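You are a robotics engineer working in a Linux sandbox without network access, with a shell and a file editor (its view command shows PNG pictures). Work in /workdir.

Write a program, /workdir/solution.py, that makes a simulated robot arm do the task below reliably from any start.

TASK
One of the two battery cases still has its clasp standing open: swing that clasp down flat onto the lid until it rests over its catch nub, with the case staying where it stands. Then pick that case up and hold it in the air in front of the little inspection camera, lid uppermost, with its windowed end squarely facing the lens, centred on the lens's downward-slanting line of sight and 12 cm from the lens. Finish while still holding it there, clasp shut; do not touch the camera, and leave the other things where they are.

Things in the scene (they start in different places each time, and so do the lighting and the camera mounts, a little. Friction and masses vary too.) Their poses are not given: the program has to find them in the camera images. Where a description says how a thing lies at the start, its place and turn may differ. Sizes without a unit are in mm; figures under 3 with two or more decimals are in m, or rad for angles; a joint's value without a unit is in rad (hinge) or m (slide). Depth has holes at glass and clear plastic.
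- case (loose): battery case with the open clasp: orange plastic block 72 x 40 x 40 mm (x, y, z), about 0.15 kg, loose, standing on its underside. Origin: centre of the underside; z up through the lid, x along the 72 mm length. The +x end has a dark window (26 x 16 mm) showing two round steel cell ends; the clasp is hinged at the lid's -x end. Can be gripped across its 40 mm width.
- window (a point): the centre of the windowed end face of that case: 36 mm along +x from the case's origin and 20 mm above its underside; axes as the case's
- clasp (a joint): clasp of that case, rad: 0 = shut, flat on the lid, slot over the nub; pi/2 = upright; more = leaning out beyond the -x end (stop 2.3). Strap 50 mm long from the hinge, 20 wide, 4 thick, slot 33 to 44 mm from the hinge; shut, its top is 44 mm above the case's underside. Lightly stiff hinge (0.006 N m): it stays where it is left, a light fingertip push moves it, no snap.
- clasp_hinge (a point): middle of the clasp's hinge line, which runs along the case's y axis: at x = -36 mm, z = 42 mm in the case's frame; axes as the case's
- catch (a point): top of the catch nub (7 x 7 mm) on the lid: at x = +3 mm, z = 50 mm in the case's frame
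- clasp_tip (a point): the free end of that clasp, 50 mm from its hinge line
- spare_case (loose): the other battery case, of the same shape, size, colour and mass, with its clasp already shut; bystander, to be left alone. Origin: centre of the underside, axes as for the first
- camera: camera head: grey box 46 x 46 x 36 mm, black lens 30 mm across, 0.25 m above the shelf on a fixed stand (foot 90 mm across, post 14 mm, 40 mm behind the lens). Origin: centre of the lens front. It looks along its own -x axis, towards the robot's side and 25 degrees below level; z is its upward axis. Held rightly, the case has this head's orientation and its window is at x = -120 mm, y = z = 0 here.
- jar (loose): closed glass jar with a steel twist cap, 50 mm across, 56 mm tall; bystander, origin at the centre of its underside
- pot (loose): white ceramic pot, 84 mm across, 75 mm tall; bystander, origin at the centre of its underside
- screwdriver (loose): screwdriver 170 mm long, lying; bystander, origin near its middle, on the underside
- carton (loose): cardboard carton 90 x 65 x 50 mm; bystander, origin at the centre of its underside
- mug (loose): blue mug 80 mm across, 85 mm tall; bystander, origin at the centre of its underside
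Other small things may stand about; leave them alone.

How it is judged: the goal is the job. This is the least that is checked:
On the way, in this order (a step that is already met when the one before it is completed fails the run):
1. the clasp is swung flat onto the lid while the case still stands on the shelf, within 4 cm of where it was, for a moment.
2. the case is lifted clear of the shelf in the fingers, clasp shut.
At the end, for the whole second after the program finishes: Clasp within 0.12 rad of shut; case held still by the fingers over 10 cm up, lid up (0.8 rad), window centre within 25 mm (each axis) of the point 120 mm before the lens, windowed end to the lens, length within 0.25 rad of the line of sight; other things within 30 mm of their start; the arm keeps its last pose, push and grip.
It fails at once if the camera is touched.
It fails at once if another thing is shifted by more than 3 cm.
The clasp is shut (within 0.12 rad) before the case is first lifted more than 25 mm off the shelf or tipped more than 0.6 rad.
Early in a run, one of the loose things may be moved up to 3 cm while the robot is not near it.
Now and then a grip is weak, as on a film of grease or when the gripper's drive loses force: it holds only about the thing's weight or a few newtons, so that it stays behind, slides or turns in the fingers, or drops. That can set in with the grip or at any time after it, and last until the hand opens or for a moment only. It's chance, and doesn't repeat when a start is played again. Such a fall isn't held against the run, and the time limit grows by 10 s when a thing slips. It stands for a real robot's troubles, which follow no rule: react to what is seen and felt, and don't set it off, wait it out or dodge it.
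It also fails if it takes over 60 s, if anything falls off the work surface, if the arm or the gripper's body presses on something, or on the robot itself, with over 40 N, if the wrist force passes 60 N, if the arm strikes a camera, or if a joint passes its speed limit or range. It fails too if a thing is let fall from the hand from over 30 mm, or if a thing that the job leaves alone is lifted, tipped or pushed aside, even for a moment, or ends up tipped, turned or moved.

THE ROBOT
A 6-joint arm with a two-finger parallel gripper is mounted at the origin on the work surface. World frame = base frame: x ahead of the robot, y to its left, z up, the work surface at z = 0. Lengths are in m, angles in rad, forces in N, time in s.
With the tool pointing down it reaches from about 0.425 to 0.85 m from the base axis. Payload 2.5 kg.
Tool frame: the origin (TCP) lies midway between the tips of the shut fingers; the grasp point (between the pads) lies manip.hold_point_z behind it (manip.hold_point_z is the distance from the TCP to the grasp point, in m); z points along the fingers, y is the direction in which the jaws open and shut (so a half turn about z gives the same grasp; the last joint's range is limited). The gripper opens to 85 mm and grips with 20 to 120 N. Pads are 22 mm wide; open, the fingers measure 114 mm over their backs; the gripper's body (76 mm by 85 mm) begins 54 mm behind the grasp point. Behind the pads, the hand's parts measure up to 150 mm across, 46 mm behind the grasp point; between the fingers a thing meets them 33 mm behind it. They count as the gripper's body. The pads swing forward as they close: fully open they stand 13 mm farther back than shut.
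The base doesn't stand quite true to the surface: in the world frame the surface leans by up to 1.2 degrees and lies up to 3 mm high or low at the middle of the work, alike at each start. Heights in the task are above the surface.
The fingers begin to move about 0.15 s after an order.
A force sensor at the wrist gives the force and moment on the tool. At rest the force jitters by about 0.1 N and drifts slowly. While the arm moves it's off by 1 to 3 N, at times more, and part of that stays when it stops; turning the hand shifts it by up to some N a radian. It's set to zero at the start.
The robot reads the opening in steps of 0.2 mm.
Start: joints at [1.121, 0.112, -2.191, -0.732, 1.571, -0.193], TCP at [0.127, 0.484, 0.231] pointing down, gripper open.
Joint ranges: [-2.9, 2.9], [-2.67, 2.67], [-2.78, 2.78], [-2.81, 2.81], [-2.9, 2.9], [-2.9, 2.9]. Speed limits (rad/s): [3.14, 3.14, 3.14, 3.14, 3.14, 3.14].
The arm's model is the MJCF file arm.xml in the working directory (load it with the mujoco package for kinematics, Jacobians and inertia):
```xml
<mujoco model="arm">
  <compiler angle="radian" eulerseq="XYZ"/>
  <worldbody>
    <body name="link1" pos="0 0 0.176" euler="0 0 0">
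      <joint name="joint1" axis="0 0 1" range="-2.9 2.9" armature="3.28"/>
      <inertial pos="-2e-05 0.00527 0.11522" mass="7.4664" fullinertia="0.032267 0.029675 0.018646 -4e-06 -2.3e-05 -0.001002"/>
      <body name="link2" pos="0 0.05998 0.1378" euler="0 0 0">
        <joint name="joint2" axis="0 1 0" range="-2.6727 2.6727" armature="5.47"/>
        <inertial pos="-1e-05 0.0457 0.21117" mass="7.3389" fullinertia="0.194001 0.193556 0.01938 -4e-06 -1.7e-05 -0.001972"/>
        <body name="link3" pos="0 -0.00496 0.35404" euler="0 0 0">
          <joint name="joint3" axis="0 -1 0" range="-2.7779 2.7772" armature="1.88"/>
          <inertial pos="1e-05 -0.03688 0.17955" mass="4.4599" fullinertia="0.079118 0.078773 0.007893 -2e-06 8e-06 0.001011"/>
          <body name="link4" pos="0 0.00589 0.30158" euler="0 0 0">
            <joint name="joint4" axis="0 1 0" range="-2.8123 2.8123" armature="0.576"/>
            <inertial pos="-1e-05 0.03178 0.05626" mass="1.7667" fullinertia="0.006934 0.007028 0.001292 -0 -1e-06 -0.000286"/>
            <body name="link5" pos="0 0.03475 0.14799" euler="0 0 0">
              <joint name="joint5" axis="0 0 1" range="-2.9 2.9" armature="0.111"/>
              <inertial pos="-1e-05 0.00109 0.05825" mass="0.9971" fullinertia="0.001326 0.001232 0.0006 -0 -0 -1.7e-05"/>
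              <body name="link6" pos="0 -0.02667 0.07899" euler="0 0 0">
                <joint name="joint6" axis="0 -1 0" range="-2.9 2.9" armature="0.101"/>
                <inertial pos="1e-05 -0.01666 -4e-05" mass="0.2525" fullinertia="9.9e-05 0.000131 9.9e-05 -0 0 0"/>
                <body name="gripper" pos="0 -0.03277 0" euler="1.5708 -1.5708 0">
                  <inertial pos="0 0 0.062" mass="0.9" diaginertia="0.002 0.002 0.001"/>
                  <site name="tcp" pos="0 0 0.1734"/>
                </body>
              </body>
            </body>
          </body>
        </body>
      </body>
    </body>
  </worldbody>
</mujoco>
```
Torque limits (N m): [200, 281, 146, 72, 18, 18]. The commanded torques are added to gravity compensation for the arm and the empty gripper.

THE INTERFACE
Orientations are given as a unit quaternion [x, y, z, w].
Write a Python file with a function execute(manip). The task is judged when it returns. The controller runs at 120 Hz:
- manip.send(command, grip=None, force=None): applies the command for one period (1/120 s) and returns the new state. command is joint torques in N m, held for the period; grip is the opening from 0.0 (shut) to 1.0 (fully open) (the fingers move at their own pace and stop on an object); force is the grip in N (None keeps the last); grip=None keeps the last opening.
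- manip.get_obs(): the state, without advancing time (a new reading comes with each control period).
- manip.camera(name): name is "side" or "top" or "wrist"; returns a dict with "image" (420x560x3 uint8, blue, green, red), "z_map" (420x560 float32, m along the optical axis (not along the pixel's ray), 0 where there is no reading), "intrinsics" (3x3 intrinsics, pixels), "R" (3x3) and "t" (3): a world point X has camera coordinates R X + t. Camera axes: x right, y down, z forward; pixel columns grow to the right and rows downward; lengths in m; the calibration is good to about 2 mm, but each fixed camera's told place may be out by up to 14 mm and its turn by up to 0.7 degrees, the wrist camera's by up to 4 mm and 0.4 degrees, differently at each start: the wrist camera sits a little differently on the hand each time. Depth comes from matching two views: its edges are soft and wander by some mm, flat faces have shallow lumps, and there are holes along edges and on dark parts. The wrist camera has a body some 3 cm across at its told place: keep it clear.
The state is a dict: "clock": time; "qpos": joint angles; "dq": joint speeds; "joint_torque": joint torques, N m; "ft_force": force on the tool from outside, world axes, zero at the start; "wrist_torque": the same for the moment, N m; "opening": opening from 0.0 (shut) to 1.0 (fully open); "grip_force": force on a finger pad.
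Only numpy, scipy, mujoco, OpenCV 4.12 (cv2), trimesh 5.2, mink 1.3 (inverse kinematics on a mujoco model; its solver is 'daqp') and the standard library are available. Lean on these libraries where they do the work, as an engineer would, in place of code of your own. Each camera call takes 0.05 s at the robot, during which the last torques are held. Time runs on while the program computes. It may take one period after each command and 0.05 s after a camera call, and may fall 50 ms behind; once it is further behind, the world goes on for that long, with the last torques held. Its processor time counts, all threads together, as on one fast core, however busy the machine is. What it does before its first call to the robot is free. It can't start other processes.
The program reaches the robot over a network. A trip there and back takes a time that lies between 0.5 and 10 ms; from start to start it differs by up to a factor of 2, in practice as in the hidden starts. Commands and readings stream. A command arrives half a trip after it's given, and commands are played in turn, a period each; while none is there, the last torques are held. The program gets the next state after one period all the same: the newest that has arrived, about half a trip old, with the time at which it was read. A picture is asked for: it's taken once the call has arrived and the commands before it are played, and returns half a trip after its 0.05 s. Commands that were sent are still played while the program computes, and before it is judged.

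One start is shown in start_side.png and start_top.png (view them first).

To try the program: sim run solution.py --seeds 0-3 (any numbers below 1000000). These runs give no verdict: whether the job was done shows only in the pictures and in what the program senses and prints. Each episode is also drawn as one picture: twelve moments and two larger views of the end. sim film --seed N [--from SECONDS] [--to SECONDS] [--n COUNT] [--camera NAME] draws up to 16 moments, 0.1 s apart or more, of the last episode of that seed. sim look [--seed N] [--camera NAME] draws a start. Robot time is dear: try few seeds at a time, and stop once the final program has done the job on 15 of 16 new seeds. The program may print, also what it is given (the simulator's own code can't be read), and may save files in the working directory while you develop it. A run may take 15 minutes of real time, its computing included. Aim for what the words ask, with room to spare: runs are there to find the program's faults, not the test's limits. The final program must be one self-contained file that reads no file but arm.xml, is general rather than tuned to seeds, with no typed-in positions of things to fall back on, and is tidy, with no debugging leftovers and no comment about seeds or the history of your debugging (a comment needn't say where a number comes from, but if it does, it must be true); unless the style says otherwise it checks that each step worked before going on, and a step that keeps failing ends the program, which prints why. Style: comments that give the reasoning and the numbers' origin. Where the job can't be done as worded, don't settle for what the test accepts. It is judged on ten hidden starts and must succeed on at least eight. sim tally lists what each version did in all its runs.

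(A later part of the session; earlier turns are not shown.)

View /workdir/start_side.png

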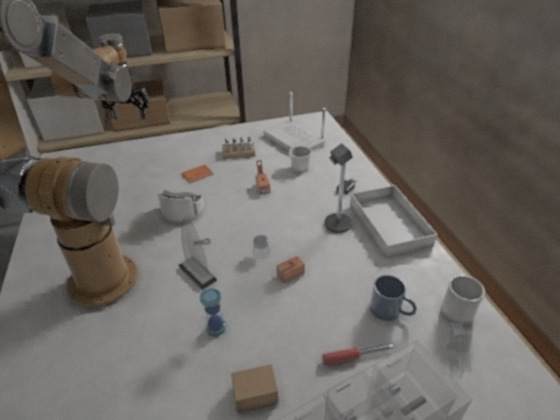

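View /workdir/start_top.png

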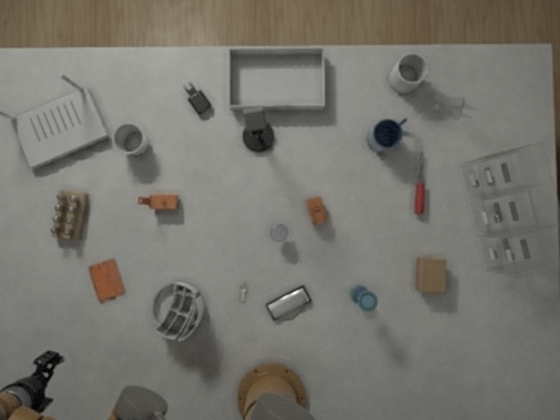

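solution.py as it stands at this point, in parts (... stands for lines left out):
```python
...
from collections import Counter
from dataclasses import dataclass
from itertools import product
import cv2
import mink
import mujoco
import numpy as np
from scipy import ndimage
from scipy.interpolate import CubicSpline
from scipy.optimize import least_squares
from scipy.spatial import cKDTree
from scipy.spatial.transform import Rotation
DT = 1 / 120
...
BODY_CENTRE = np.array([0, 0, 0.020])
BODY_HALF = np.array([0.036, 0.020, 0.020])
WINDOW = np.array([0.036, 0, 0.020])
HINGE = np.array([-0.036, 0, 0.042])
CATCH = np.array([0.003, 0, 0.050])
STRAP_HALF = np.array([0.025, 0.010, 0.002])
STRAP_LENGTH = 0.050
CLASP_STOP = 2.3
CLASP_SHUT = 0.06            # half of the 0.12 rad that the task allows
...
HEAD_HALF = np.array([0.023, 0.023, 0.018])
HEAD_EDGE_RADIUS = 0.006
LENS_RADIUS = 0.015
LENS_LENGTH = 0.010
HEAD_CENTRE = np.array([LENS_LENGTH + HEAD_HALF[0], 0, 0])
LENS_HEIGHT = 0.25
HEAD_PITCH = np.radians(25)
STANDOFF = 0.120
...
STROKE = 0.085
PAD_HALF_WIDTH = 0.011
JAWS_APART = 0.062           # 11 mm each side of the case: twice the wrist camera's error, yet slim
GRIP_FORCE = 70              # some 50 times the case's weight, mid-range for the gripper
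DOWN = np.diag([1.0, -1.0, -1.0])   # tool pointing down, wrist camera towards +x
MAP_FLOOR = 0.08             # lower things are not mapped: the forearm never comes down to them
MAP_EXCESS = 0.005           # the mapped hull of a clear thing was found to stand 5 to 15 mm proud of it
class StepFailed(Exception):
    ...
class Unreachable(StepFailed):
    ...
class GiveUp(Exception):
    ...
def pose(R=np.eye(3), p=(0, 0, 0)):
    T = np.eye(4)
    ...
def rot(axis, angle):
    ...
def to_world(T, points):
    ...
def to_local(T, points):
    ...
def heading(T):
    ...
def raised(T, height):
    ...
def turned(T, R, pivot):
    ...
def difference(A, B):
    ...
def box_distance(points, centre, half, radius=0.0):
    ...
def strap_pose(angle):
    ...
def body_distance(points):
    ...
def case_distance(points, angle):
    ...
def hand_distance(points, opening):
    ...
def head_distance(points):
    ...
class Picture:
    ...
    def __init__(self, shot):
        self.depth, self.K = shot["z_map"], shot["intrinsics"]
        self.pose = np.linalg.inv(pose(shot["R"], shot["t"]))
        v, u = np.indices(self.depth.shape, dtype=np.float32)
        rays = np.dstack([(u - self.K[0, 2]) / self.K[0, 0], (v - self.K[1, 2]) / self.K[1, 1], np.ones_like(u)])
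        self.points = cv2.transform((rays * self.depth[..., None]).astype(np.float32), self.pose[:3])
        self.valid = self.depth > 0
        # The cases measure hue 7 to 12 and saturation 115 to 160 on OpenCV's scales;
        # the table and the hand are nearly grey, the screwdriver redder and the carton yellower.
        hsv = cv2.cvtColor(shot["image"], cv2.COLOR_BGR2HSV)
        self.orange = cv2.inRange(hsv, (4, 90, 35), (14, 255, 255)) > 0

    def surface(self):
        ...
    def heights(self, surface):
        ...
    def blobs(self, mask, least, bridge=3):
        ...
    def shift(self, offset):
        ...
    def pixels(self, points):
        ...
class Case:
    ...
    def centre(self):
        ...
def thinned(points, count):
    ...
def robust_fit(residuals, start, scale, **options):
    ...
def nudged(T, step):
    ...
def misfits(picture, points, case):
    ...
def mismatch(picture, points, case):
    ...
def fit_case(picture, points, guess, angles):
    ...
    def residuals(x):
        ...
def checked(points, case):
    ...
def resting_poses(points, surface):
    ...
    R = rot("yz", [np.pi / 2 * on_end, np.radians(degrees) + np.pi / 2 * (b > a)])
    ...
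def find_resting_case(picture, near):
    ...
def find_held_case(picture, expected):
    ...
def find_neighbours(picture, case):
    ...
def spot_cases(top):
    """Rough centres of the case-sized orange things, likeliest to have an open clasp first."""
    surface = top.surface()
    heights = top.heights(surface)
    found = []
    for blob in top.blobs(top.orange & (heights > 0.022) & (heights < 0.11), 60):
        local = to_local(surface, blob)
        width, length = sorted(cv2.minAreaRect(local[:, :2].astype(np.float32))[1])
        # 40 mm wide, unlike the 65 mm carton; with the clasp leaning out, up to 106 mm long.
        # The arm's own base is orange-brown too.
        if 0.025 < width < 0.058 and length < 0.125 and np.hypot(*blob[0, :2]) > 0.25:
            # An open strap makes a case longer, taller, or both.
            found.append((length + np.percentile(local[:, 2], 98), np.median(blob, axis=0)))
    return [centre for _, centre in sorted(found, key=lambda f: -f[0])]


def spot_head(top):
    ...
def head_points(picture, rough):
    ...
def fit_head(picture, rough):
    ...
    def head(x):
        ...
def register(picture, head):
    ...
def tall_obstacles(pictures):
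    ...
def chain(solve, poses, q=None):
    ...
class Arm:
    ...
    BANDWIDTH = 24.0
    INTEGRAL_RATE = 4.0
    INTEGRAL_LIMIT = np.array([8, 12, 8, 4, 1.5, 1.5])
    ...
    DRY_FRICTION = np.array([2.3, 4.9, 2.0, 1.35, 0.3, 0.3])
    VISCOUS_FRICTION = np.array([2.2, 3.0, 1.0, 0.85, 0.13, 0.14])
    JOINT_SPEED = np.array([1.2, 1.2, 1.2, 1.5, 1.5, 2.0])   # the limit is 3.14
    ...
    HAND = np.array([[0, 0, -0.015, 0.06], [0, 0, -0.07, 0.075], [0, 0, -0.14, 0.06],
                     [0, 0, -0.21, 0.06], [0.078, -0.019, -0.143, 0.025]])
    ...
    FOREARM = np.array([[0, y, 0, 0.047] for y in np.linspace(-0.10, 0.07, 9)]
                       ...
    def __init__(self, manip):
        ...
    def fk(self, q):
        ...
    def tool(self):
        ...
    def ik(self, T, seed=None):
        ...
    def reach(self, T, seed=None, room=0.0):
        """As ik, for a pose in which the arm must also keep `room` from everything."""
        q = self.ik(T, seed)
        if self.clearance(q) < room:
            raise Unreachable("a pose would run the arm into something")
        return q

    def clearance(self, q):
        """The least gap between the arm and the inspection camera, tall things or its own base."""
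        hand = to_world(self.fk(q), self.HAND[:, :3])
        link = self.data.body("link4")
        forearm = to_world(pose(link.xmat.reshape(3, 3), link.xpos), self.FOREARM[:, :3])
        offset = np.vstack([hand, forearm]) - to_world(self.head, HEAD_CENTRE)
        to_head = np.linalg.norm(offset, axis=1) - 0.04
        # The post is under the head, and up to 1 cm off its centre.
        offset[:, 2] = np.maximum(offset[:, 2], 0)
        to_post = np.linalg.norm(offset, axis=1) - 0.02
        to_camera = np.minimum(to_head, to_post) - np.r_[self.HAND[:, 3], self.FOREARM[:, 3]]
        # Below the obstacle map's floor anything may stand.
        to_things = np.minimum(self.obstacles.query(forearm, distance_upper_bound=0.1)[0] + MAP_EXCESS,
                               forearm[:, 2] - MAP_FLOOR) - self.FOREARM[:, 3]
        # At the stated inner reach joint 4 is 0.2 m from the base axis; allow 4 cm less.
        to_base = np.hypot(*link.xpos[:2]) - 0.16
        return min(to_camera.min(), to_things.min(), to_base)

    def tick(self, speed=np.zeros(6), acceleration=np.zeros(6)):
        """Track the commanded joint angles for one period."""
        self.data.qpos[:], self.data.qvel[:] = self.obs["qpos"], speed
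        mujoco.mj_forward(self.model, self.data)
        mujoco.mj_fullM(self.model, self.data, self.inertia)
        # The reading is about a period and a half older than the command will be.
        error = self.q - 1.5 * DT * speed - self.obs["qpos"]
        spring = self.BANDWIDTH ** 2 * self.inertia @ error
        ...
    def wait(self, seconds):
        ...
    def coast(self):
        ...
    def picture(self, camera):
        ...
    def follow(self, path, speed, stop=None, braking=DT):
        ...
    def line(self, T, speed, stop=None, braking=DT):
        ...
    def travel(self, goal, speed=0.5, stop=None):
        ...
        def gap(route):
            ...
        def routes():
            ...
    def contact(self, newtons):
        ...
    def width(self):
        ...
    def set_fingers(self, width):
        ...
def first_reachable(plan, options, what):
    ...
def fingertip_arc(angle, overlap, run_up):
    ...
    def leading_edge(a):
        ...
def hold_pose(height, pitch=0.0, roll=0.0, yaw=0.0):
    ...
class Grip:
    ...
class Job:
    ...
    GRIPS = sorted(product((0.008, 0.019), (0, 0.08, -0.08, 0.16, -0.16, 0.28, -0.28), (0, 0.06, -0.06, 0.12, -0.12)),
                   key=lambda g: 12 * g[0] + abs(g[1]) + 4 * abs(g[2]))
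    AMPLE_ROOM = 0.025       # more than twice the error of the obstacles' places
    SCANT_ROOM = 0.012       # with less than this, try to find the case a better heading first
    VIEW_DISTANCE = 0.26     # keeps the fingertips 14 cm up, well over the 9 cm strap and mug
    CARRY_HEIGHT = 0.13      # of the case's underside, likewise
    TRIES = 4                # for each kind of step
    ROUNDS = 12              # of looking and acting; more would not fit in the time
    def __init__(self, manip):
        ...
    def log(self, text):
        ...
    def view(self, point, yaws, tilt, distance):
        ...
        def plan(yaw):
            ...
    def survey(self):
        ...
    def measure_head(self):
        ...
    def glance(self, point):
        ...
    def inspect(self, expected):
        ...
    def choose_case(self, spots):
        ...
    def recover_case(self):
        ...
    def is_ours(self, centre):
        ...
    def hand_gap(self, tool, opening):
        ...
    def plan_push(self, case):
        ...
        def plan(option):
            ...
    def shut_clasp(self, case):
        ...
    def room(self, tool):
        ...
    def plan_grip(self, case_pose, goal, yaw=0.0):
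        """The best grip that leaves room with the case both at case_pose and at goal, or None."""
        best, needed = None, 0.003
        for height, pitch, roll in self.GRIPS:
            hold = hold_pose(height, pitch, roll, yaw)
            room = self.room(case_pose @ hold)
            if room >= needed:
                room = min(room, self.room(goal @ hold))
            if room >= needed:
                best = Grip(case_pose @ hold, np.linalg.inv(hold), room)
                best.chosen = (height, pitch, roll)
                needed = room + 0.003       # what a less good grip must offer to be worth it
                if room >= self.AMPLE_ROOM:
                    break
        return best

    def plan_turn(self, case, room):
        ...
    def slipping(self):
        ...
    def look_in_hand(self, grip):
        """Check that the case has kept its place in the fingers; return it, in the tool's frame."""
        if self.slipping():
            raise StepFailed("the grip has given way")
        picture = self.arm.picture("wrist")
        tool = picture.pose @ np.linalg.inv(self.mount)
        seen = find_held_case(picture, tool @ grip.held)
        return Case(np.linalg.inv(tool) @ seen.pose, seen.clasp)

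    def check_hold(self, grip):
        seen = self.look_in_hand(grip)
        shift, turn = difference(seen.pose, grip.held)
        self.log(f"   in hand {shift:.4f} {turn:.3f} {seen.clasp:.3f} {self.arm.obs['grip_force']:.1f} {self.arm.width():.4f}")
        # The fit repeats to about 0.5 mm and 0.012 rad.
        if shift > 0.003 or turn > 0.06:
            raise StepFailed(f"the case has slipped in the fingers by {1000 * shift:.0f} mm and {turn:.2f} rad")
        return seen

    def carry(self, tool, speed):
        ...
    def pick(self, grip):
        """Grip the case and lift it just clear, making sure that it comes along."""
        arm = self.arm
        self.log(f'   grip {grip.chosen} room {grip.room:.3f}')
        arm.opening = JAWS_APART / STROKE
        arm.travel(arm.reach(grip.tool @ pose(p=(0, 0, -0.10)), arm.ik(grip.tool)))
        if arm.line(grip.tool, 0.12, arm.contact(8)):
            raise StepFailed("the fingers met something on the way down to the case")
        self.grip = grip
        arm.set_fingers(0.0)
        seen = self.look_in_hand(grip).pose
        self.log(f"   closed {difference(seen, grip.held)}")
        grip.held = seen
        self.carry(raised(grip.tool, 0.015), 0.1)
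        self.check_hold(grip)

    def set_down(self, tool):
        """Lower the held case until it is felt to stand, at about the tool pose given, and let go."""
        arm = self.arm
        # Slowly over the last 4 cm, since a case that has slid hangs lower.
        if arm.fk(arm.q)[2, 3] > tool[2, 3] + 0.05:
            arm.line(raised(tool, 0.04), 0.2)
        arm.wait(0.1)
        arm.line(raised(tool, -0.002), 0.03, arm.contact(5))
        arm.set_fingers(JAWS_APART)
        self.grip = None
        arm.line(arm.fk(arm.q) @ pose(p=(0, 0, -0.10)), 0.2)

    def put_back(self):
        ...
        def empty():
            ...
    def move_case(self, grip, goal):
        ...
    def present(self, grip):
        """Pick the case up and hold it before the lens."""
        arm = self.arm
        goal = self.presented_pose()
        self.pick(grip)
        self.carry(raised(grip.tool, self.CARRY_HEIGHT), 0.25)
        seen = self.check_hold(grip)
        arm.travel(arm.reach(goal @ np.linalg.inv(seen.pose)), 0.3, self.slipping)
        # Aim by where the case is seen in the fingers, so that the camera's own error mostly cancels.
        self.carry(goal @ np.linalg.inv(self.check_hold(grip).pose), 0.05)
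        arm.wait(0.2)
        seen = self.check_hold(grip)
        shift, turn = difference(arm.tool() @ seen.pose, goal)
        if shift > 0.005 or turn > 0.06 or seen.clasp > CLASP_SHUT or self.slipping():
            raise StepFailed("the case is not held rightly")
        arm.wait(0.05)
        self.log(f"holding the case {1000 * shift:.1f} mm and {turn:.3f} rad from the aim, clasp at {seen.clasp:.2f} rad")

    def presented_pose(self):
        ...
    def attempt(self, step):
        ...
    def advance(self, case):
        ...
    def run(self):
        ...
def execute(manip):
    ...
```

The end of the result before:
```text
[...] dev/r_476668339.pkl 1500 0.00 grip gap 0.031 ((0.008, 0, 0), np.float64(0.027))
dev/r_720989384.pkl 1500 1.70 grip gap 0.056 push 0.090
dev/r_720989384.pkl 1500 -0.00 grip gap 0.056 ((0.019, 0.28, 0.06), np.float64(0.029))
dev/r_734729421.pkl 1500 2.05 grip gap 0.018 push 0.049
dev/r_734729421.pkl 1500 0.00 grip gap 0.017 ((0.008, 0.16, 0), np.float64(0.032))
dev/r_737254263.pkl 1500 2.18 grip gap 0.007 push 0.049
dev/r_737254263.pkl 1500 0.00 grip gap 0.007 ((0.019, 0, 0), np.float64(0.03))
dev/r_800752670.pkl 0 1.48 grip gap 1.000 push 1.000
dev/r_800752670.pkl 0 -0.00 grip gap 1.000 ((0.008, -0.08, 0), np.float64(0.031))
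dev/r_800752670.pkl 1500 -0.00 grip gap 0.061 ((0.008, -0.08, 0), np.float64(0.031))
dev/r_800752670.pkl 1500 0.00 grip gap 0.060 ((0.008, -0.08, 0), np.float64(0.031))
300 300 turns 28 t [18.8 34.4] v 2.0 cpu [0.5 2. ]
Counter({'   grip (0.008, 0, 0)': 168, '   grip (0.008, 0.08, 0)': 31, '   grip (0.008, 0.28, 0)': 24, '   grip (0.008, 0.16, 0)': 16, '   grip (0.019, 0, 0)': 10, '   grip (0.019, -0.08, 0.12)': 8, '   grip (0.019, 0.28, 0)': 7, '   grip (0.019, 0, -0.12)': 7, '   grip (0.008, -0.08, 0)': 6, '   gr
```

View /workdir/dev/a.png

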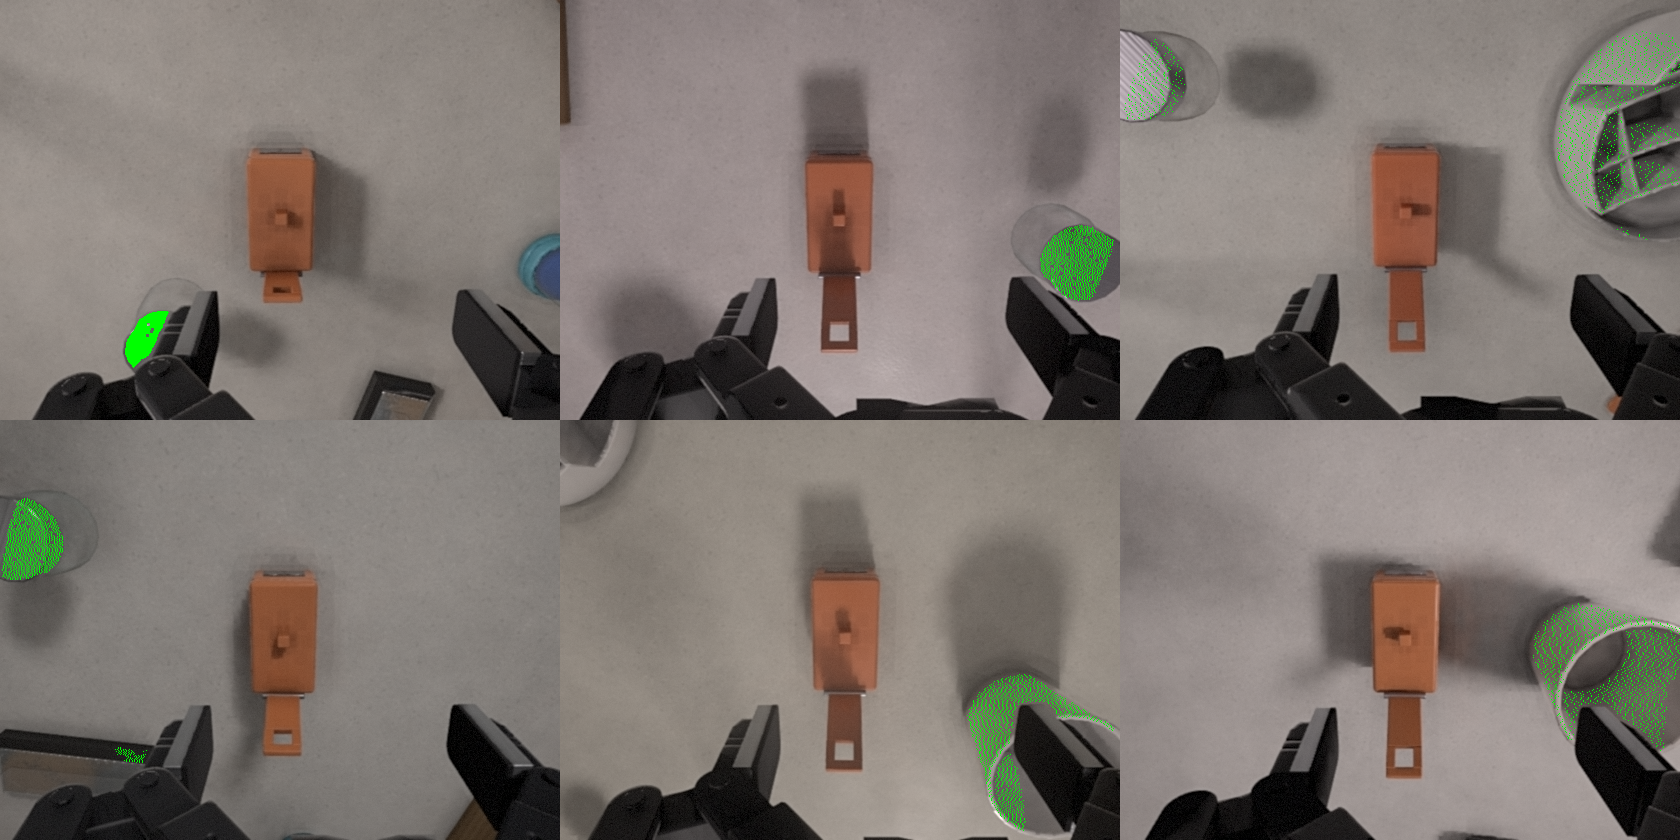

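```bash
cd /workdir; python - <<'E'
s=open('solution.py').read()
def rep(a,b):
    global s
    assert s.count(a)==1,(s.count(a),a)
    s=s.replace(a,b)
rep("                best.chosen = (height, pitch, roll)\n","")
rep("        self.log(f'   grip {grip.chosen} room {grip.room:.3f}')\n","")
rep('''        seen = self.look_in_hand(grip).pose
        self.log(f"   closed {difference(seen, grip.held)}")
        grip.held = seen
''','''        grip.held = self.look_in_hand(grip).pose
''')
import re
s=re.sub(r'        self.log\(f"   in hand.*\n','',s)
rep('''        """Check that the case has kept its place in the fingers; return it, in the tool's frame."""
''','''        """The case as the wrist camera sees it in the fingers, in the tool's frame."""
''')
rep('''    def check_hold(self, grip):
''','''    def check_hold(self, grip):
        """As look_in_hand, but insist that the case has kept its place: a greasy grip is not felt."""
''')
rep("(4, 90, 35)","(4, 80, 35)")
rep("width < 0.058","width < 0.060")
rep("arm.line(raised(tool, 0.04), 0.2)","arm.line(raised(tool, 0.04), 0.2, arm.contact(10))")
a=s.index("        arm.travel(arm.reach(goal @");b=s.index("        self.log(f\"holding")
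s=s[:a]+'''        if arm.travel(arm.reach(goal @ np.linalg.inv(seen.pose)), 0.3, self.slipping):
            raise StepFailed("the grip has given way")
        # Aim by where the case is seen in the fingers: the same camera measured the lens,
        # so the error in its own told place mostly cancels.
        before = self.check_hold(grip)
        self.carry(goal @ np.linalg.inv(before.pose), 0.05)
        seen = self.check_hold(grip)
        arm.wait(0.05)
        creep, twist = difference(before.pose, seen.pose)
        if creep > 0.0015 or twist > 0.04 or self.slipping():
            raise StepFailed("the case is not held still")
        shift, turn = difference(arm.tool() @ seen.pose, goal)
        if shift > 0.005 or turn > 0.06 or seen.clasp > CLASP_SHUT:
            raise StepFailed("the case is off its aim, or its clasp has opened")
'''+s[b:]
a=s.index("    def clearance");b=s.index("    def tick")
s=s[:a]+'''    def clearance(self, q):
        """The least gap between the arm and the inspection camera, tall things or its own base."""
        hand = to_world(self.fk(q), self.HAND[:, :3])
        link = self.data.body("link4")
        centres = np.vstack([hand, to_world(pose(link.xmat.reshape(3, 3), link.xpos), self.FOREARM[:, :3])])
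        radii = np.r_[self.HAND[:, 3], self.FOREARM[:, 3]]
        # The head fits in a ball of 4 cm radius; the post is under it, up to 1 cm off centre.
        offset = centres - to_world(self.head, HEAD_CENTRE)
        to_head = np.linalg.norm(offset, axis=1) - 0.04
        offset[:, 2] = np.maximum(offset[:, 2], 0)
        to_post = np.linalg.norm(offset, axis=1) - 0.02
        to_things = self.obstacles.query(centres, distance_upper_bound=0.12)[0] + MAP_EXCESS
        # Fingers and linkage work among the low things; Job.hand_gap checks them more finely.
        to_things[:2] = np.inf
        gaps = np.min([to_head, to_post, to_things], axis=0) - radii
        to_floor = link.xpos[2] - self.FOREARM[0, 3] - MAP_FLOOR
        # At the stated inner reach joint 4 is 0.19 m from the base axis; allow 3 cm less.
        to_base = np.hypot(*link.xpos[:2]) - 0.16
        return min(gaps.min(), to_floor, to_base)

'''+s[b:]
open('solution.py','w').write(s)
E
OMP_NUM_THREADS=1 python dev/mc.py 300 | grep -v " ok " | cut -c1-300; sed -n '/^def chain/,$p' solution.py
```

```text
300 300 turns 28 t [18.6 34.2] v 2.0 cpu [0.5 1.9]
Counter()
def chain(solve, poses, q=None):
    """Joint angles for a run of tool poses, each solved from the one before."""
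    return [q := solve(T, q) for T in poses]


class Arm:
    """Kinematics, path planning round the inspection camera, and torque control."""

    # Computed-torque PID. The loop's delay is up to about 20 ms, which leaves
    # room for some 25 rad/s of bandwidth.
    BANDWIDTH = 24.0
    INTEGRAL_RATE = 4.0
    INTEGRAL_LIMIT = np.array([8, 12, 8, 4, 1.5, 1.5])
    # Joint friction, about 85 % of what was measured on slow and fast moves.
    DRY_FRICTION = np.array([2.3, 4.9, 2.0, 1.35, 0.3, 0.3])
    VISCOUS_FRICTION = np.array([2.2, 3.0, 1.0, 0.85, 0.13, 0.14])
    JOINT_SPEED = np.array([1.2, 1.2, 1.2, 1.5, 1.5, 2.0])   # the limit is 3.14
    # Spheres (tool x, y, z, radius) that cover the fingers with a held case, the
    # linkage, the body, the wrist and the wrist camera.
    HAND = np.array([[0, 0, -0.015, 0.06], [0, 0, -0.07, 0.075], [0, 0, -0.14, 0.06],
                     [0, 0, -0.21, 0.06], [0.078, -0.019, -0.143, 0.025]])
    # Spheres in link 4's frame. Its housing, a drum 47 mm in radius and 0.19 m long
    # (measured in the fixed cameras' depth), is the arm's lowest part after the hand:
    # 0.19 m above the TCP, and 0.23 m nearer the base. From it a tube runs to the hand.
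    FOREARM = np.array([[0, y, 0, 0.047] for y in np.linspace(-0.10, 0.07, 9)]
                       + [[0, 0.035, z, 0.043] for z in np.linspace(0.025, 0.2, 8)])

    def __init__(self, manip):
        self.manip = manip
        self.model = mujoco.MjModel.from_xml_path("arm.xml")
        self.model.opt.gravity[:] = 0       # the robot compensates gravity itself
        self.data = mujoco.MjData(self.model)
        self.inertia = np.zeros((6, 6))
        self.ik_state = mink.Configuration(self.model)
        self.ik_task = mink.FrameTask("tcp", "site", position_cost=1.0, orientation_cost=0.3)
        self.obs = manip.get_obs()
        self.q = self.obs["qpos"].copy()    # the commanded joint angles
        self.home = self.q.copy()
        self.integral = np.zeros(6)
        self.opening, self.force = 1.0, GRIP_FORCE
        self.head = None                    # pose of the inspection camera's head
        self.obstacles = cKDTree(np.empty((0, 3)))

    def fk(self, q):
        self.data.qpos[:] = q
        mujoco.mj_kinematics(self.model, self.data)
        return pose(self.data.site_xmat[0].reshape(3, 3), self.data.site_xpos[0])

    def tool(self):
        """The tool's measured pose."""
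        return self.fk(self.obs["qpos"])

    def ik(self, T, seed=None):
        """Joint angles for the tool pose T: next to seed, or else in the start's posture."""
        if seed is None:
            base = np.arctan2(T[1, 3], T[0, 3])
            q = np.r_[base, self.home[1:5], (base - heading(T) + np.pi) % (2 * np.pi) - np.pi]
        else:
            q = seed
        self.ik_state.update(q)
        self.ik_task.set_target(mink.SE3.from_matrix(T))
        for _ in range(20):
            if np.abs(self.ik_task.compute_error(self.ik_state)).max() < 5e-5:
                break
            step = mink.solve_ik(self.ik_state, [self.ik_task], 1.0, "daqp", damping=1e-6, limits=[])
            self.ik_state.integrate_inplace(step / max(1.0, np.abs(step).max() / 0.5), 1.0)
        else:
            raise Unreachable("a pose is out of reach")
        q = self.ik_state.q.copy()
        if seed is None:
            q[5] = (q[5] + np.pi) % (2 * np.pi) - np.pi
        if np.any(np.abs(q) > self.model.jnt_range[:, 1] - 0.05):
            raise Unreachable("a pose is beyond a joint's range")
        return q

    def reach(self, T, seed=None, room=0.0):
        """As ik, for a pose in which the arm must also keep `room` from everything."""
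        q = self.ik(T, seed)
        if self.clearance(q) < room:
            raise Unreachable("a pose would run the arm into something")
        return q

    def clearance(self, q):
        """The least gap between the arm and the inspection camera, tall things or its own base."""
        hand = to_world(self.fk(q), self.HAND[:, :3])
        link = self.data.body("link4")
        centres = np.vstack([hand, to_world(pose(link.xmat.reshape(3, 3), link.xpos), self.FOREARM[:, :3])])
        radii = np.r_[self.HAND[:, 3], self.FOREARM[:, 3]]
        # The head fits in a ball of 4 cm radius; the post is under it, up to 1 cm off centre.
        offset = centres - to_world(self.head, HEAD_CENTRE)
        to_head = np.linalg.norm(offset, axis=1) - 0.04
        offset[:, 2] = np.maximum(offset[:, 2], 0)
        to_post = np.linalg.norm(offset, axis=1) - 0.02
        to_things = self.obstacles.query(centres, distance_upper_bound=0.12)[0] + MAP_EXCESS
        # Fingers and linkage work among the low things; Job.hand_gap checks them more finely.
        to_things[:2] = np.inf
        gaps = np.min([to_head, to_post, to_things], axis=0) - radii
        to_floor = link.xpos[2] - self.FOREARM[0, 3] - MAP_FLOOR
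        # At the stated inner reach joint 4 is 0.19 m from the base axis; allow 3 cm less.
        to_base = np.hypot(*link.xpos[:2]) - 0.16
        return min(gaps.min(), to_floor, to_base)

    def tick(self, speed=np.zeros(6), acceleration=np.zeros(6)):
        """Track the commanded joint angles for one period."""
        self.data.qpos[:], self.data.qvel[:] = self.obs["qpos"], speed
        mujoco.mj_forward(self.model, self.data)
        mujoco.mj_fullM(self.model, self.data, self.inertia)
        # The reading is about a period and a half older than the command will be.
        error = self.q - 1.5 * DT * speed - self.obs["qpos"]
        spring = self.BANDWIDTH ** 2 * self.inertia @ error
        self.integral = np.clip(self.integral + self.INTEGRAL_RATE * DT * spring,
                                -self.INTEGRAL_LIMIT, self.INTEGRAL_LIMIT)
        torque = (spring + self.integral + self.data.qfrc_bias
                  + self.inertia @ (acceleration + 1.6 * self.BANDWIDTH * (speed - self.obs["dq"]))
                  + self.DRY_FRICTION * np.tanh(speed / 0.01) + self.VISCOUS_FRICTION * speed)
        self.obs = self.manip.send(torque, self.opening, self.force)

    def wait(self, seconds):
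        for _ in range(round(seconds / DT)):
            self.tick()

    def coast(self):
        """Leave the resting arm to its joint friction, which holds it while the program computes."""
        self.integral[:] = 0
        self.obs = self.manip.send(np.zeros(6), self.opening, self.force)

    def picture(self, camera):
        self.wait(0.15)
        self.coast()
        return Picture(self.manip.camera(camera))

    def follow(self, path, speed, stop=None, braking=DT):
        """Go through the joint angles in path with the tool no faster than about speed.

        If stop() turns true, halt within `braking` seconds and return True.
        """
        path = np.array([self.q, *path])
        places = np.array([self.fk(q)[:3, 3] for q in path])
        legs = np.maximum(np.linalg.norm(np.diff(places, axis=0), axis=1) / speed,
                          np.max(np.abs(np.diff(path, axis=0)) / self.JOINT_SPEED, axis=1))
        knots = np.r_[0, np.cumsum(legs + 1e-4)]
        spline = CubicSpline(knots, path, bc_type="natural")
        # The pace rises and falls as a half cosine, and is steady in between.
        ramp = min(0.45, 0.15 + speed)
        duration = max(knots[-1], ramp) + ramp
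        t = np.arange(0, duration + DT, DT)
        pace = np.sin(np.pi / 2 * np.clip(np.minimum(t, duration - t) / ramp, 0, 1)) ** 2
        pace *= knots[-1] / (pace.sum() * DT)
        progress, last, brake, stopped = 0.0, 0.0, 1.0, False
        for planned in pace:
            stopped = stopped or bool(stop and stop())
            if stopped:
                brake -= DT / braking
                if brake <= 0:
                    break
            now = planned * brake
            progress += now * DT
            self.q, slope = spline(progress), spline(progress, 1)
            self.tick(slope * now, spline(progress, 2) * now ** 2 + slope * (now - last) / DT)
            last = now
        return stopped

    def line(self, T, speed, stop=None, braking=DT):
        """Move the tool straight to the pose T: for short moves between poses known to be clear."""
        start, goal = self.fk(self.q), T
        turn = Rotation.from_matrix(start[:3, :3].T @ goal[:3, :3]).as_rotvec()
        shift = goal[:3, 3] - start[:3, 3]
        count = 1 + int(max(np.linalg.norm(shift) / 0.03, np.linalg.norm(turn) / 0.2))
        poses = [pose(start[:3, :3] @ Rotation.from_rotvec(s * turn).as_matrix(), start[:3, 3] + s * shift)
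                 for s in np.linspace(0, 1, count + 1)[1:]]
        return self.follow(chain(self.ik, poses, self.q), speed, stop, braking)

    def travel(self, goal, speed=0.5, stop=None):
        """Go to the joint angles goal, above the things on the table and clear of tall ones."""
        start = self.q
        lowest = min(0.14, self.fk(start)[2, 3], self.fk(goal)[2, 3]) - 0.015

        def gap(route):
            steps = np.vstack([np.linspace(a, b, 20) for a, b in zip([start, *route], route)])
            if min(self.fk(q)[2, 3] for q in steps) < lowest:
                return -1.0
            return min(self.clearance(q) for q in steps)

        def routes():
            yield [goal]
            # Swing the base, or turn the hand with its protruding camera, first or last.
            for alone in np.eye(6, dtype=bool)[[0, 5]]:
                yield [np.where(alone, goal, start), goal]
                yield [np.where(alone, start, goal), goal]
            # Draw in to the start posture, which is well inside the camera's stand, and swing there.
            yield [*(np.r_[q[0], self.home[1:5], q[5]] for q in (start, goal)), goal]
            yield [*(np.r_[q[0], self.home[1:5], start[5]] for q in (start, goal)), np.r_[goal[:5], start[5]], goal]

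        # The first route with 3 cm to spare (or as much as its ends have), or else the roomiest.
        ample = min(0.03, self.clearance(start) - 0.002, self.clearance(goal) - 0.002)
        route = next((r for r in routes() if gap(r) >= ample), None) or max(routes(), key=gap)
        if gap(route) < min(ample, 0.01):
            raise Unreachable("there is no clear way for the arm")
        return any(self.follow([q], speed, stop, braking=0.25) for q in route)

    def contact(self, newtons):
        """A test for the wrist force having changed by more than newtons from now."""
        zero = self.obs["ft_force"].copy()
        return lambda: np.linalg.norm(self.obs["ft_force"] - zero) > newtons

    def width(self):
        return self.obs["opening"] * STROKE

    def set_fingers(self, width):
        """Order a finger opening and wait until the fingers have come to rest."""
        self.opening = width / STROKE
        self.wait(0.25)     # they start 0.15 s after the order
        for _ in range(20):
            before = self.width()
            self.wait(0.1)
            if abs(self.width() - before) < 0.0003:
                break


# ---------------------------------------------------------------- the job

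def first_reachable(plan, options, what):
    """plan(option) for the first option that the arm can carry out."""
    for option in options:
        try:
            return plan(option)
        except Unreachable:
            continue
    raise Unreachable(f"the arm cannot reach to {what}")


def fingertip_arc(angle, overlap, run_up):
    """Where the shut fingers' leading edge goes, in the case's frame, to swing the clasp down.

    The pads' 22 mm side lies along the strap. While the strap leans outwards the
    fingers' flank carries its tip along the tip's own circle: rubbing there could
    jam, and drag the case. Past upright the leading edge rides on the
    strap, and ends 27 mm from the hinge, 8 mm short of the nub.
    The fingers start run_up behind the strap and reach overlap below its tip.
    """
    end_radius = 0.027

    def leading_edge(a):
        if a > np.pi / 2:
            return to_world(strap_pose(a), np.array([STRAP_LENGTH, 0, STRAP_HALF[2]])) - (0, 0, overlap)
        radius = np.interp(a, [0.5, np.pi / 2], [end_radius, STRAP_LENGTH - overlap])
        return to_world(strap_pose(a), np.array([radius, 0, STRAP_HALF[2]]))

    # The arc stops 0.3 rad (8 mm) above the lid; the rest is done by feel.
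    first = max(angle, 0.6)
    edges = [leading_edge(a) for a in np.linspace(first, 0.3, 2 + int(first / 0.25))]
    behind = np.array([-1.0, 0, 0]) if first > np.pi / 2 else strap_pose(first)[:3, 2]
    return [edges[0] + run_up * behind, *edges]


def hold_pose(height, pitch=0.0, roll=0.0, yaw=0.0):
    """A tool pose, in the case's frame, that grips it from above over its centre of mass.

    With yaw 0 the wrist camera is on the window's side. Pitch (about the jaws' axis)
    and roll lean the hand about the middle of the pads; height is the TCP's before that.
    """
    upright = pose(DOWN, (0, 0, height))
    return turned(upright, rot("xyz", [roll, pitch, yaw]), np.array([0, 0, height + 0.015]))


@dataclass
class Grip:
    tool: np.ndarray        # the tool's pose as the fingers close
    held: np.ndarray        # the case's pose in the tool's frame after that
    room: float             # the least clearance with this grip


class Job:
    # Grips as (height, pitch, roll), best first. The best is upright and deep: with the
    # TCP 8 mm up, the nub is 10 mm short of the hand's inner parts. The others lift
    # the forearm over tall things behind the case, by 23 mm for each 0.1 rad of lean.
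    # Roll comes last because the pads then bite with their edges, not their faces.
    GRIPS = sorted(product((0.008, 0.019), (0, 0.08, -0.08, 0.16, -0.16, 0.28, -0.28), (0, 0.06, -0.06, 0.12, -0.12)),
                   key=lambda g: 12 * g[0] + abs(g[1]) + 4 * abs(g[2]))
    AMPLE_ROOM = 0.025       # more than twice the error of the obstacles' places
    SCANT_ROOM = 0.012       # with less than this, try to find the case a better heading first
    VIEW_DISTANCE = 0.26     # keeps the fingertips 14 cm up, well over the 9 cm strap and mug
    CARRY_HEIGHT = 0.13      # of the case's underside, likewise
    TRIES = 4                # for each kind of step
    ROUNDS = 12              # of looking and acting; more would not fit in the time

    def __init__(self, manip):
        self.arm = Arm(manip)
        wrist = self.arm.picture("wrist")
        self.mount = np.linalg.inv(self.arm.tool()) @ wrist.pose    # wrist camera in the tool frame
        self.bystanders = []    # centres of the orange things that are not our case
        self.place = None       # where our case was last known to be
        self.neighbours = None  # points on the things round it
        self.grip = None        # the present grip, while the fingers are closed on the case
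        self.tries = Counter()

    def log(self, text):
        print(f"{self.arm.obs['clock']:5.1f} s  {text}")

    # ---- looking

    def view(self, point, yaws, tilt, distance):
        """A wrist picture centred on point, from the first of the tool yaws that is in reach."""
        def plan(yaw):
            R = rot("yz", [-tilt, yaw]) @ DOWN
            return self.arm.reach(pose(R, point - R @ to_world(self.mount, np.array([0, 0, distance]))), room=0.015)

        self.arm.opening = 1.0      # open fingers leave the middle of the picture free
        self.arm.travel(first_reachable(plan, yaws, "take a picture"))
        if self.arm.width() < 0.06:
            self.arm.set_fingers(STROKE)
        return self.arm.picture("wrist")

    def survey(self):
        """Measure the inspection camera, map the tall things, and return the cases' rough places."""
        arm = self.arm
        top, side = arm.picture("top"), arm.picture("side")
        arm.head = spot_head(top)
        self.measure_head()
        for picture in (top, side):
            register(picture, arm.head)
        obstacles = tall_obstacles([top, side])
        # The hand itself was in those pictures.
        hand = arm.fk(arm.home)[:2, 3]
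        arm.obstacles = cKDTree(obstacles[np.linalg.norm(obstacles[:, :2] - hand, axis=1) > 0.13])
        return spot_cases(top)

    def measure_head(self):
        rough = self.arm.head
        centre = to_world(rough, HEAD_CENTRE)
        # From the robot's side, where both the head's top and the lens show.
        for tilt in (0.9, 0.7, 1.0):
            try:
                self.arm.head = fit_head(self.view(centre, [np.arctan2(centre[1], centre[0])], tilt, 0.31), rough)
                self.log(f"lens at {self.arm.head[:3, 3].round(3)}")
                return
            except StepFailed as failure:
                self.log(failure)
        raise GiveUp("the inspection camera could not be measured")

    def glance(self, point):
        """Measure a case of which only the rough place is known."""
        # Any heading will do, so first the one that the hand already has.
        yaws = [heading(self.arm.tool()), *(np.arctan2(point[1], point[0]) + np.array([0, 1.5, -1.5, 2.5]))]
        return find_resting_case(self.view(point, yaws, 0, self.VIEW_DISTANCE + 0.03), point)

    def inspect(self, expected):
        """Measure the case at about the pose expected, if possible from the side it will be gripped from."""
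        self.place = to_world(expected, BODY_CENTRE)
        yaws = heading(expected) + np.array([0, 0.6, -0.6, np.pi, 1.5, -1.5])
        picture = self.view(self.place, yaws, 0, self.VIEW_DISTANCE)
        case = find_resting_case(picture, self.place)
        self.place, self.neighbours = case.centre, find_neighbours(picture, case)
        self.log(f"case at {case.centre.round(3)}, lid up {case.pose[2, 2]:.2f}, clasp at {case.clasp:.2f} rad")
        return case

    def choose_case(self, spots):
        """The case whose clasp is open."""
        for i, spot in enumerate(spots):
            try:
                case = self.glance(spot)
            except StepFailed as failure:
                self.log(failure)
                continue
            if case.clasp > 0.3:
                self.bystanders = spots[:i] + spots[i + 1:]
                return case
        raise GiveUp("no case with an open clasp was found")

    def recover_case(self):
        """Find our case again after a failed step."""
        arm = self.arm
        if self.grip:
            self.put_back()
        tool = arm.fk(arm.q)
        if tool[2, 3] < 0.14:
            arm.line(raised(tool, 0.14 - tool[2, 3]), 0.25)
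        try:
            case = self.glance(self.place)
            if self.is_ours(case.centre):
                return case
        except StepFailed as failure:
            self.log(failure)
        # It has rolled away: clear the top camera's view and look for it there.
        arm.travel(arm.home)
        spots = [spot for spot in spot_cases(arm.picture("top")) if self.is_ours(spot)]
        if not spots:
            raise GiveUp("the case is nowhere to be seen")
        return self.glance(min(spots, key=lambda spot: np.linalg.norm(spot - self.place)))

    def is_ours(self, centre):
        return all(np.linalg.norm((centre - other)[:2]) > 0.055 for other in self.bystanders)

    def hand_gap(self, tool, opening):
        """The least gap between the hand and the case's neighbours."""
        return np.min(hand_distance(to_local(tool, self.neighbours), opening), initial=1.0)

    # ---- the clasp

    def plan_push(self, case):
        """Tool poses and joint angles for shutting the clasp, from above it to nearly flat."""
        def plan(option):
            gap, (overlap, run_up), lean, flip = option
            arc = fingertip_arc(case.clasp, overlap, run_up)
            above = np.r_[arc[0][:2], 0.115]    # 2 cm over the tip of an upright strap
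            hand = pose(rot("y", lean)) @ pose(rot("z", flip) @ DOWN, (-PAD_HALF_WIDTH, 0, 0))
            poses = [case.pose @ pose(p=edge) @ hand for edge in [above, *arc]]
            if min(self.hand_gap(T, 0.0) for T in poses) < gap:
                raise Unreachable("a neighbour is in the way")
            return poses, chain(self.arm.reach, poses)

        # Overlap and run-up are best well over the wrist camera's 6 mm of error; the tight
        # pair is for a tall neighbour behind the clasp. Leaning over the case helps with
        # that too, and gets the hand behind a clasp that is close to the arm's base.
        options = product((0.008, 0.0), ((0.017, 0.011), (0.009, 0.007)), (0, 0.22), (0, np.pi))
        return first_reachable(plan, options, "the clasp")

    def shut_clasp(self, case):
        arm = self.arm
        poses, path = self.plan_push(case)
        arm.opening = 0.0
        arm.travel(path[0])
        arm.set_fingers(0.0)
        # The wrist force is up to 3 N out while moving; the hinge takes only 0.2 N.
        if arm.line(poses[1], 0.12, arm.contact(7)):
            raise StepFailed("the fingers met something on the way down behind the clasp")
        arm.follow(path[2:], 0.06, arm.contact(8))
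        arm.wait(0.1)
        # Down until the strap is felt to lie on the lid.
        pressed = arm.line(raised(arm.fk(arm.q), -0.016), 0.012, arm.contact(4))
        arm.wait(0.1)
        arm.line(raised(arm.fk(arm.q), 0.075), 0.2)
        self.log("clasp pressed down" if pressed else "the lid was not felt")

    # ---- gripping

    def room(self, tool):
        """How much room arm and hand have at a gripping pose; negative if it is out of reach."""
        try:
            # Neighbours are measured from close by, so half the gap does for the hand.
            return min(self.arm.clearance(self.arm.ik(tool)), 2 * self.hand_gap(tool, JAWS_APART))
        except Unreachable:
            return -1.0

    def plan_grip(self, case_pose, goal, yaw=0.0):
        """The best grip that leaves room with the case both at case_pose and at goal, or None."""
        best, needed = None, 0.003
        for height, pitch, roll in self.GRIPS:
            hold = hold_pose(height, pitch, roll, yaw)
            room = self.room(case_pose @ hold)
            if room >= needed:
                room = min(room, self.room(goal @ hold))
            if room >= needed:
                best = Grip(case_pose @ hold, np.linalg.inv(hold), room)
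                needed = room + 0.003       # what a less good grip must offer to be worth it
                if room >= self.AMPLE_ROOM:
                    break
        return best

    def plan_turn(self, case, room):
        """A grip and a goal for turning the case where it stands, if that offers more than `room`.

        A window that faces the robot can lie in the 0.6 rad gap in joint 6's range.
        It also means that a grip leaning so as to lift the forearm at the table
        lowers the forearm in front of the lens.
        """
        best = None
        for angle in (0.55, -0.55, 1.0, -1.0):
            goal = turned(case.pose, rot("z", angle), case.centre)
            after = self.plan_grip(goal, self.presented_pose())
            if after is None or after.room <= room:
                continue
            grip = self.plan_grip(case.pose, goal, yaw=np.pi) or self.plan_grip(case.pose, goal)
            if grip and min(grip.room, after.room) > room:
                best, room = (grip, goal), min(grip.room, after.room) + 0.003
                if room >= self.AMPLE_ROOM:
                    break
        return best

    def slipping(self):
        """Whether the fingers have lost their force or their hold."""
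        return self.arm.obs["grip_force"] < GRIP_FORCE / 2 or abs(self.arm.width() - 2 * BODY_HALF[1]) > 0.005

    def look_in_hand(self, grip):
        """The case as the wrist camera sees it in the fingers, in the tool's frame."""
        if self.slipping():
            raise StepFailed("the grip has given way")
        picture = self.arm.picture("wrist")
        tool = picture.pose @ np.linalg.inv(self.mount)
        seen = find_held_case(picture, tool @ grip.held)
        return Case(np.linalg.inv(tool) @ seen.pose, seen.clasp)

    def check_hold(self, grip):
        """As look_in_hand, but insist that the case has kept its place: a greasy grip is not felt."""
        seen = self.look_in_hand(grip)
        shift, turn = difference(seen.pose, grip.held)
        # The fit repeats to about 0.5 mm and 0.012 rad.
        if shift > 0.003 or turn > 0.06:
            raise StepFailed(f"the case has slipped in the fingers by {1000 * shift:.0f} mm and {turn:.2f} rad")
        return seen

    def carry(self, tool, speed):
        if self.arm.line(tool, speed, self.slipping, braking=0.15):
            raise StepFailed("the grip has given way")

    def pick(self, grip):
        """Grip the case and lift it just clear, making sure that it comes along."""
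        arm = self.arm
        arm.opening = JAWS_APART / STROKE
        arm.travel(arm.reach(grip.tool @ pose(p=(0, 0, -0.10)), arm.ik(grip.tool)))
        if arm.line(grip.tool, 0.12, arm.contact(8)):
            raise StepFailed("the fingers met something on the way down to the case")
        self.grip = grip
        arm.set_fingers(0.0)
        grip.held = self.look_in_hand(grip).pose
        self.carry(raised(grip.tool, 0.015), 0.1)
        self.check_hold(grip)

    def set_down(self, tool):
        """Lower the held case until it is felt to stand, at about the tool pose given, and let go."""
        arm = self.arm
        # Slowly over the last 4 cm, since a case that has slid hangs lower.
        if arm.fk(arm.q)[2, 3] > tool[2, 3] + 0.05:
            arm.line(raised(tool, 0.04), 0.2, arm.contact(10))
        arm.wait(0.1)
        arm.line(raised(tool, -0.002), 0.03, arm.contact(5))
        arm.set_fingers(JAWS_APART)
        self.grip = None
        arm.line(arm.fk(arm.q) @ pose(p=(0, 0, -0.10)), 0.2)

    def put_back(self):
        """After a slip: stand the case where it was taken from, unless it has fallen out."""
        arm, grip = self.arm, self.grip
        arm.wait(0.1)
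        tool = arm.fk(arm.q)

        def empty():
            return arm.width() < 0.02

        if not empty() and np.linalg.norm((tool - grip.tool)[:2, 3]) > 0.03:
            arm.travel(arm.ik(raised(grip.tool, self.CARRY_HEIGHT)), 0.3, empty)
        if empty():
            self.log("the case is out of the fingers")
            self.place[:2] = arm.fk(arm.q)[:2, 3]
            self.grip = None
        else:
            self.set_down(grip.tool)

    def move_case(self, grip, goal):
        """Pick the case up and stand it at the pose goal, close by."""
        self.pick(grip)
        tool = goal @ np.linalg.inv(grip.held)
        self.carry(raised(tool, 0.015), 0.1)
        self.set_down(tool)

    def present(self, grip):
        """Pick the case up and hold it before the lens."""
        arm = self.arm
        goal = self.presented_pose()
        self.pick(grip)
        self.carry(raised(grip.tool, self.CARRY_HEIGHT), 0.25)
        seen = self.check_hold(grip)
        if arm.travel(arm.reach(goal @ np.linalg.inv(seen.pose)), 0.3, self.slipping):
            raise StepFailed("the grip has given way")
        # Aim by where the case is seen in the fingers: the same camera measured the lens,
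        # so the error in its own told place mostly cancels.
        before = self.check_hold(grip)
        self.carry(goal @ np.linalg.inv(before.pose), 0.05)
        seen = self.check_hold(grip)
        arm.wait(0.05)
        creep, twist = difference(before.pose, seen.pose)
        if creep > 0.0015 or twist > 0.04 or self.slipping():
            raise StepFailed("the case is not held still")
        shift, turn = difference(arm.tool() @ seen.pose, goal)
        if shift > 0.005 or turn > 0.06 or seen.clasp > CLASP_SHUT:
            raise StepFailed("the case is off its aim, or its clasp has opened")
        self.log(f"holding the case {1000 * shift:.1f} mm and {turn:.3f} rad from the aim, clasp at {seen.clasp:.2f} rad")

    def presented_pose(self):
        return self.arm.head @ pose(p=np.array([-STANDOFF, 0, 0]) - WINDOW)

    # ---- the whole

    def attempt(self, step):
        self.tries[step] += 1
        if self.tries[step] > self.TRIES:
            raise GiveUp(f"{self.TRIES} tries to {step} have failed")
        self.log(step)

    def advance(self, case):
        """Do the next thing that the case needs. Return the pose it should then have, or None when done."""
        if case.pose[2, 2] < 0.9:
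            raise GiveUp("the case has fallen over")
        if case.clasp > CLASP_SHUT:
            self.attempt("shut the clasp")
            self.shut_clasp(case)
            return case.pose
        grip = self.plan_grip(case.pose, self.presented_pose())
        if grip is None or (grip.room < self.SCANT_ROOM and not self.tries["turn the case"]):
            turn = self.plan_turn(case, grip.room + 0.005 if grip else 0.0)
            if turn:
                self.attempt("turn the case")
                self.move_case(*turn)
                return turn[1]
        if grip is None:
            raise GiveUp("the arm has no way to grip the case")
        self.attempt("present the case")
        self.present(grip)
        return None

    def run(self):
        expected = self.choose_case(self.survey()).pose
        lost = False
        for _ in range(self.ROUNDS):
            try:
                if lost:
                    expected, lost = self.recover_case().pose, False
                expected = self.advance(self.inspect(expected))
                if expected is None:
                    return
            except StepFailed as failure:
                self.log(failure)
                lost = True
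        raise GiveUp(f"the job was not done in {self.ROUNDS} rounds")


def execute(manip):
    try:
        Job(manip).run()
    except (GiveUp, StepFailed) as reason:
        print(f"Giving up: {reason}")
```

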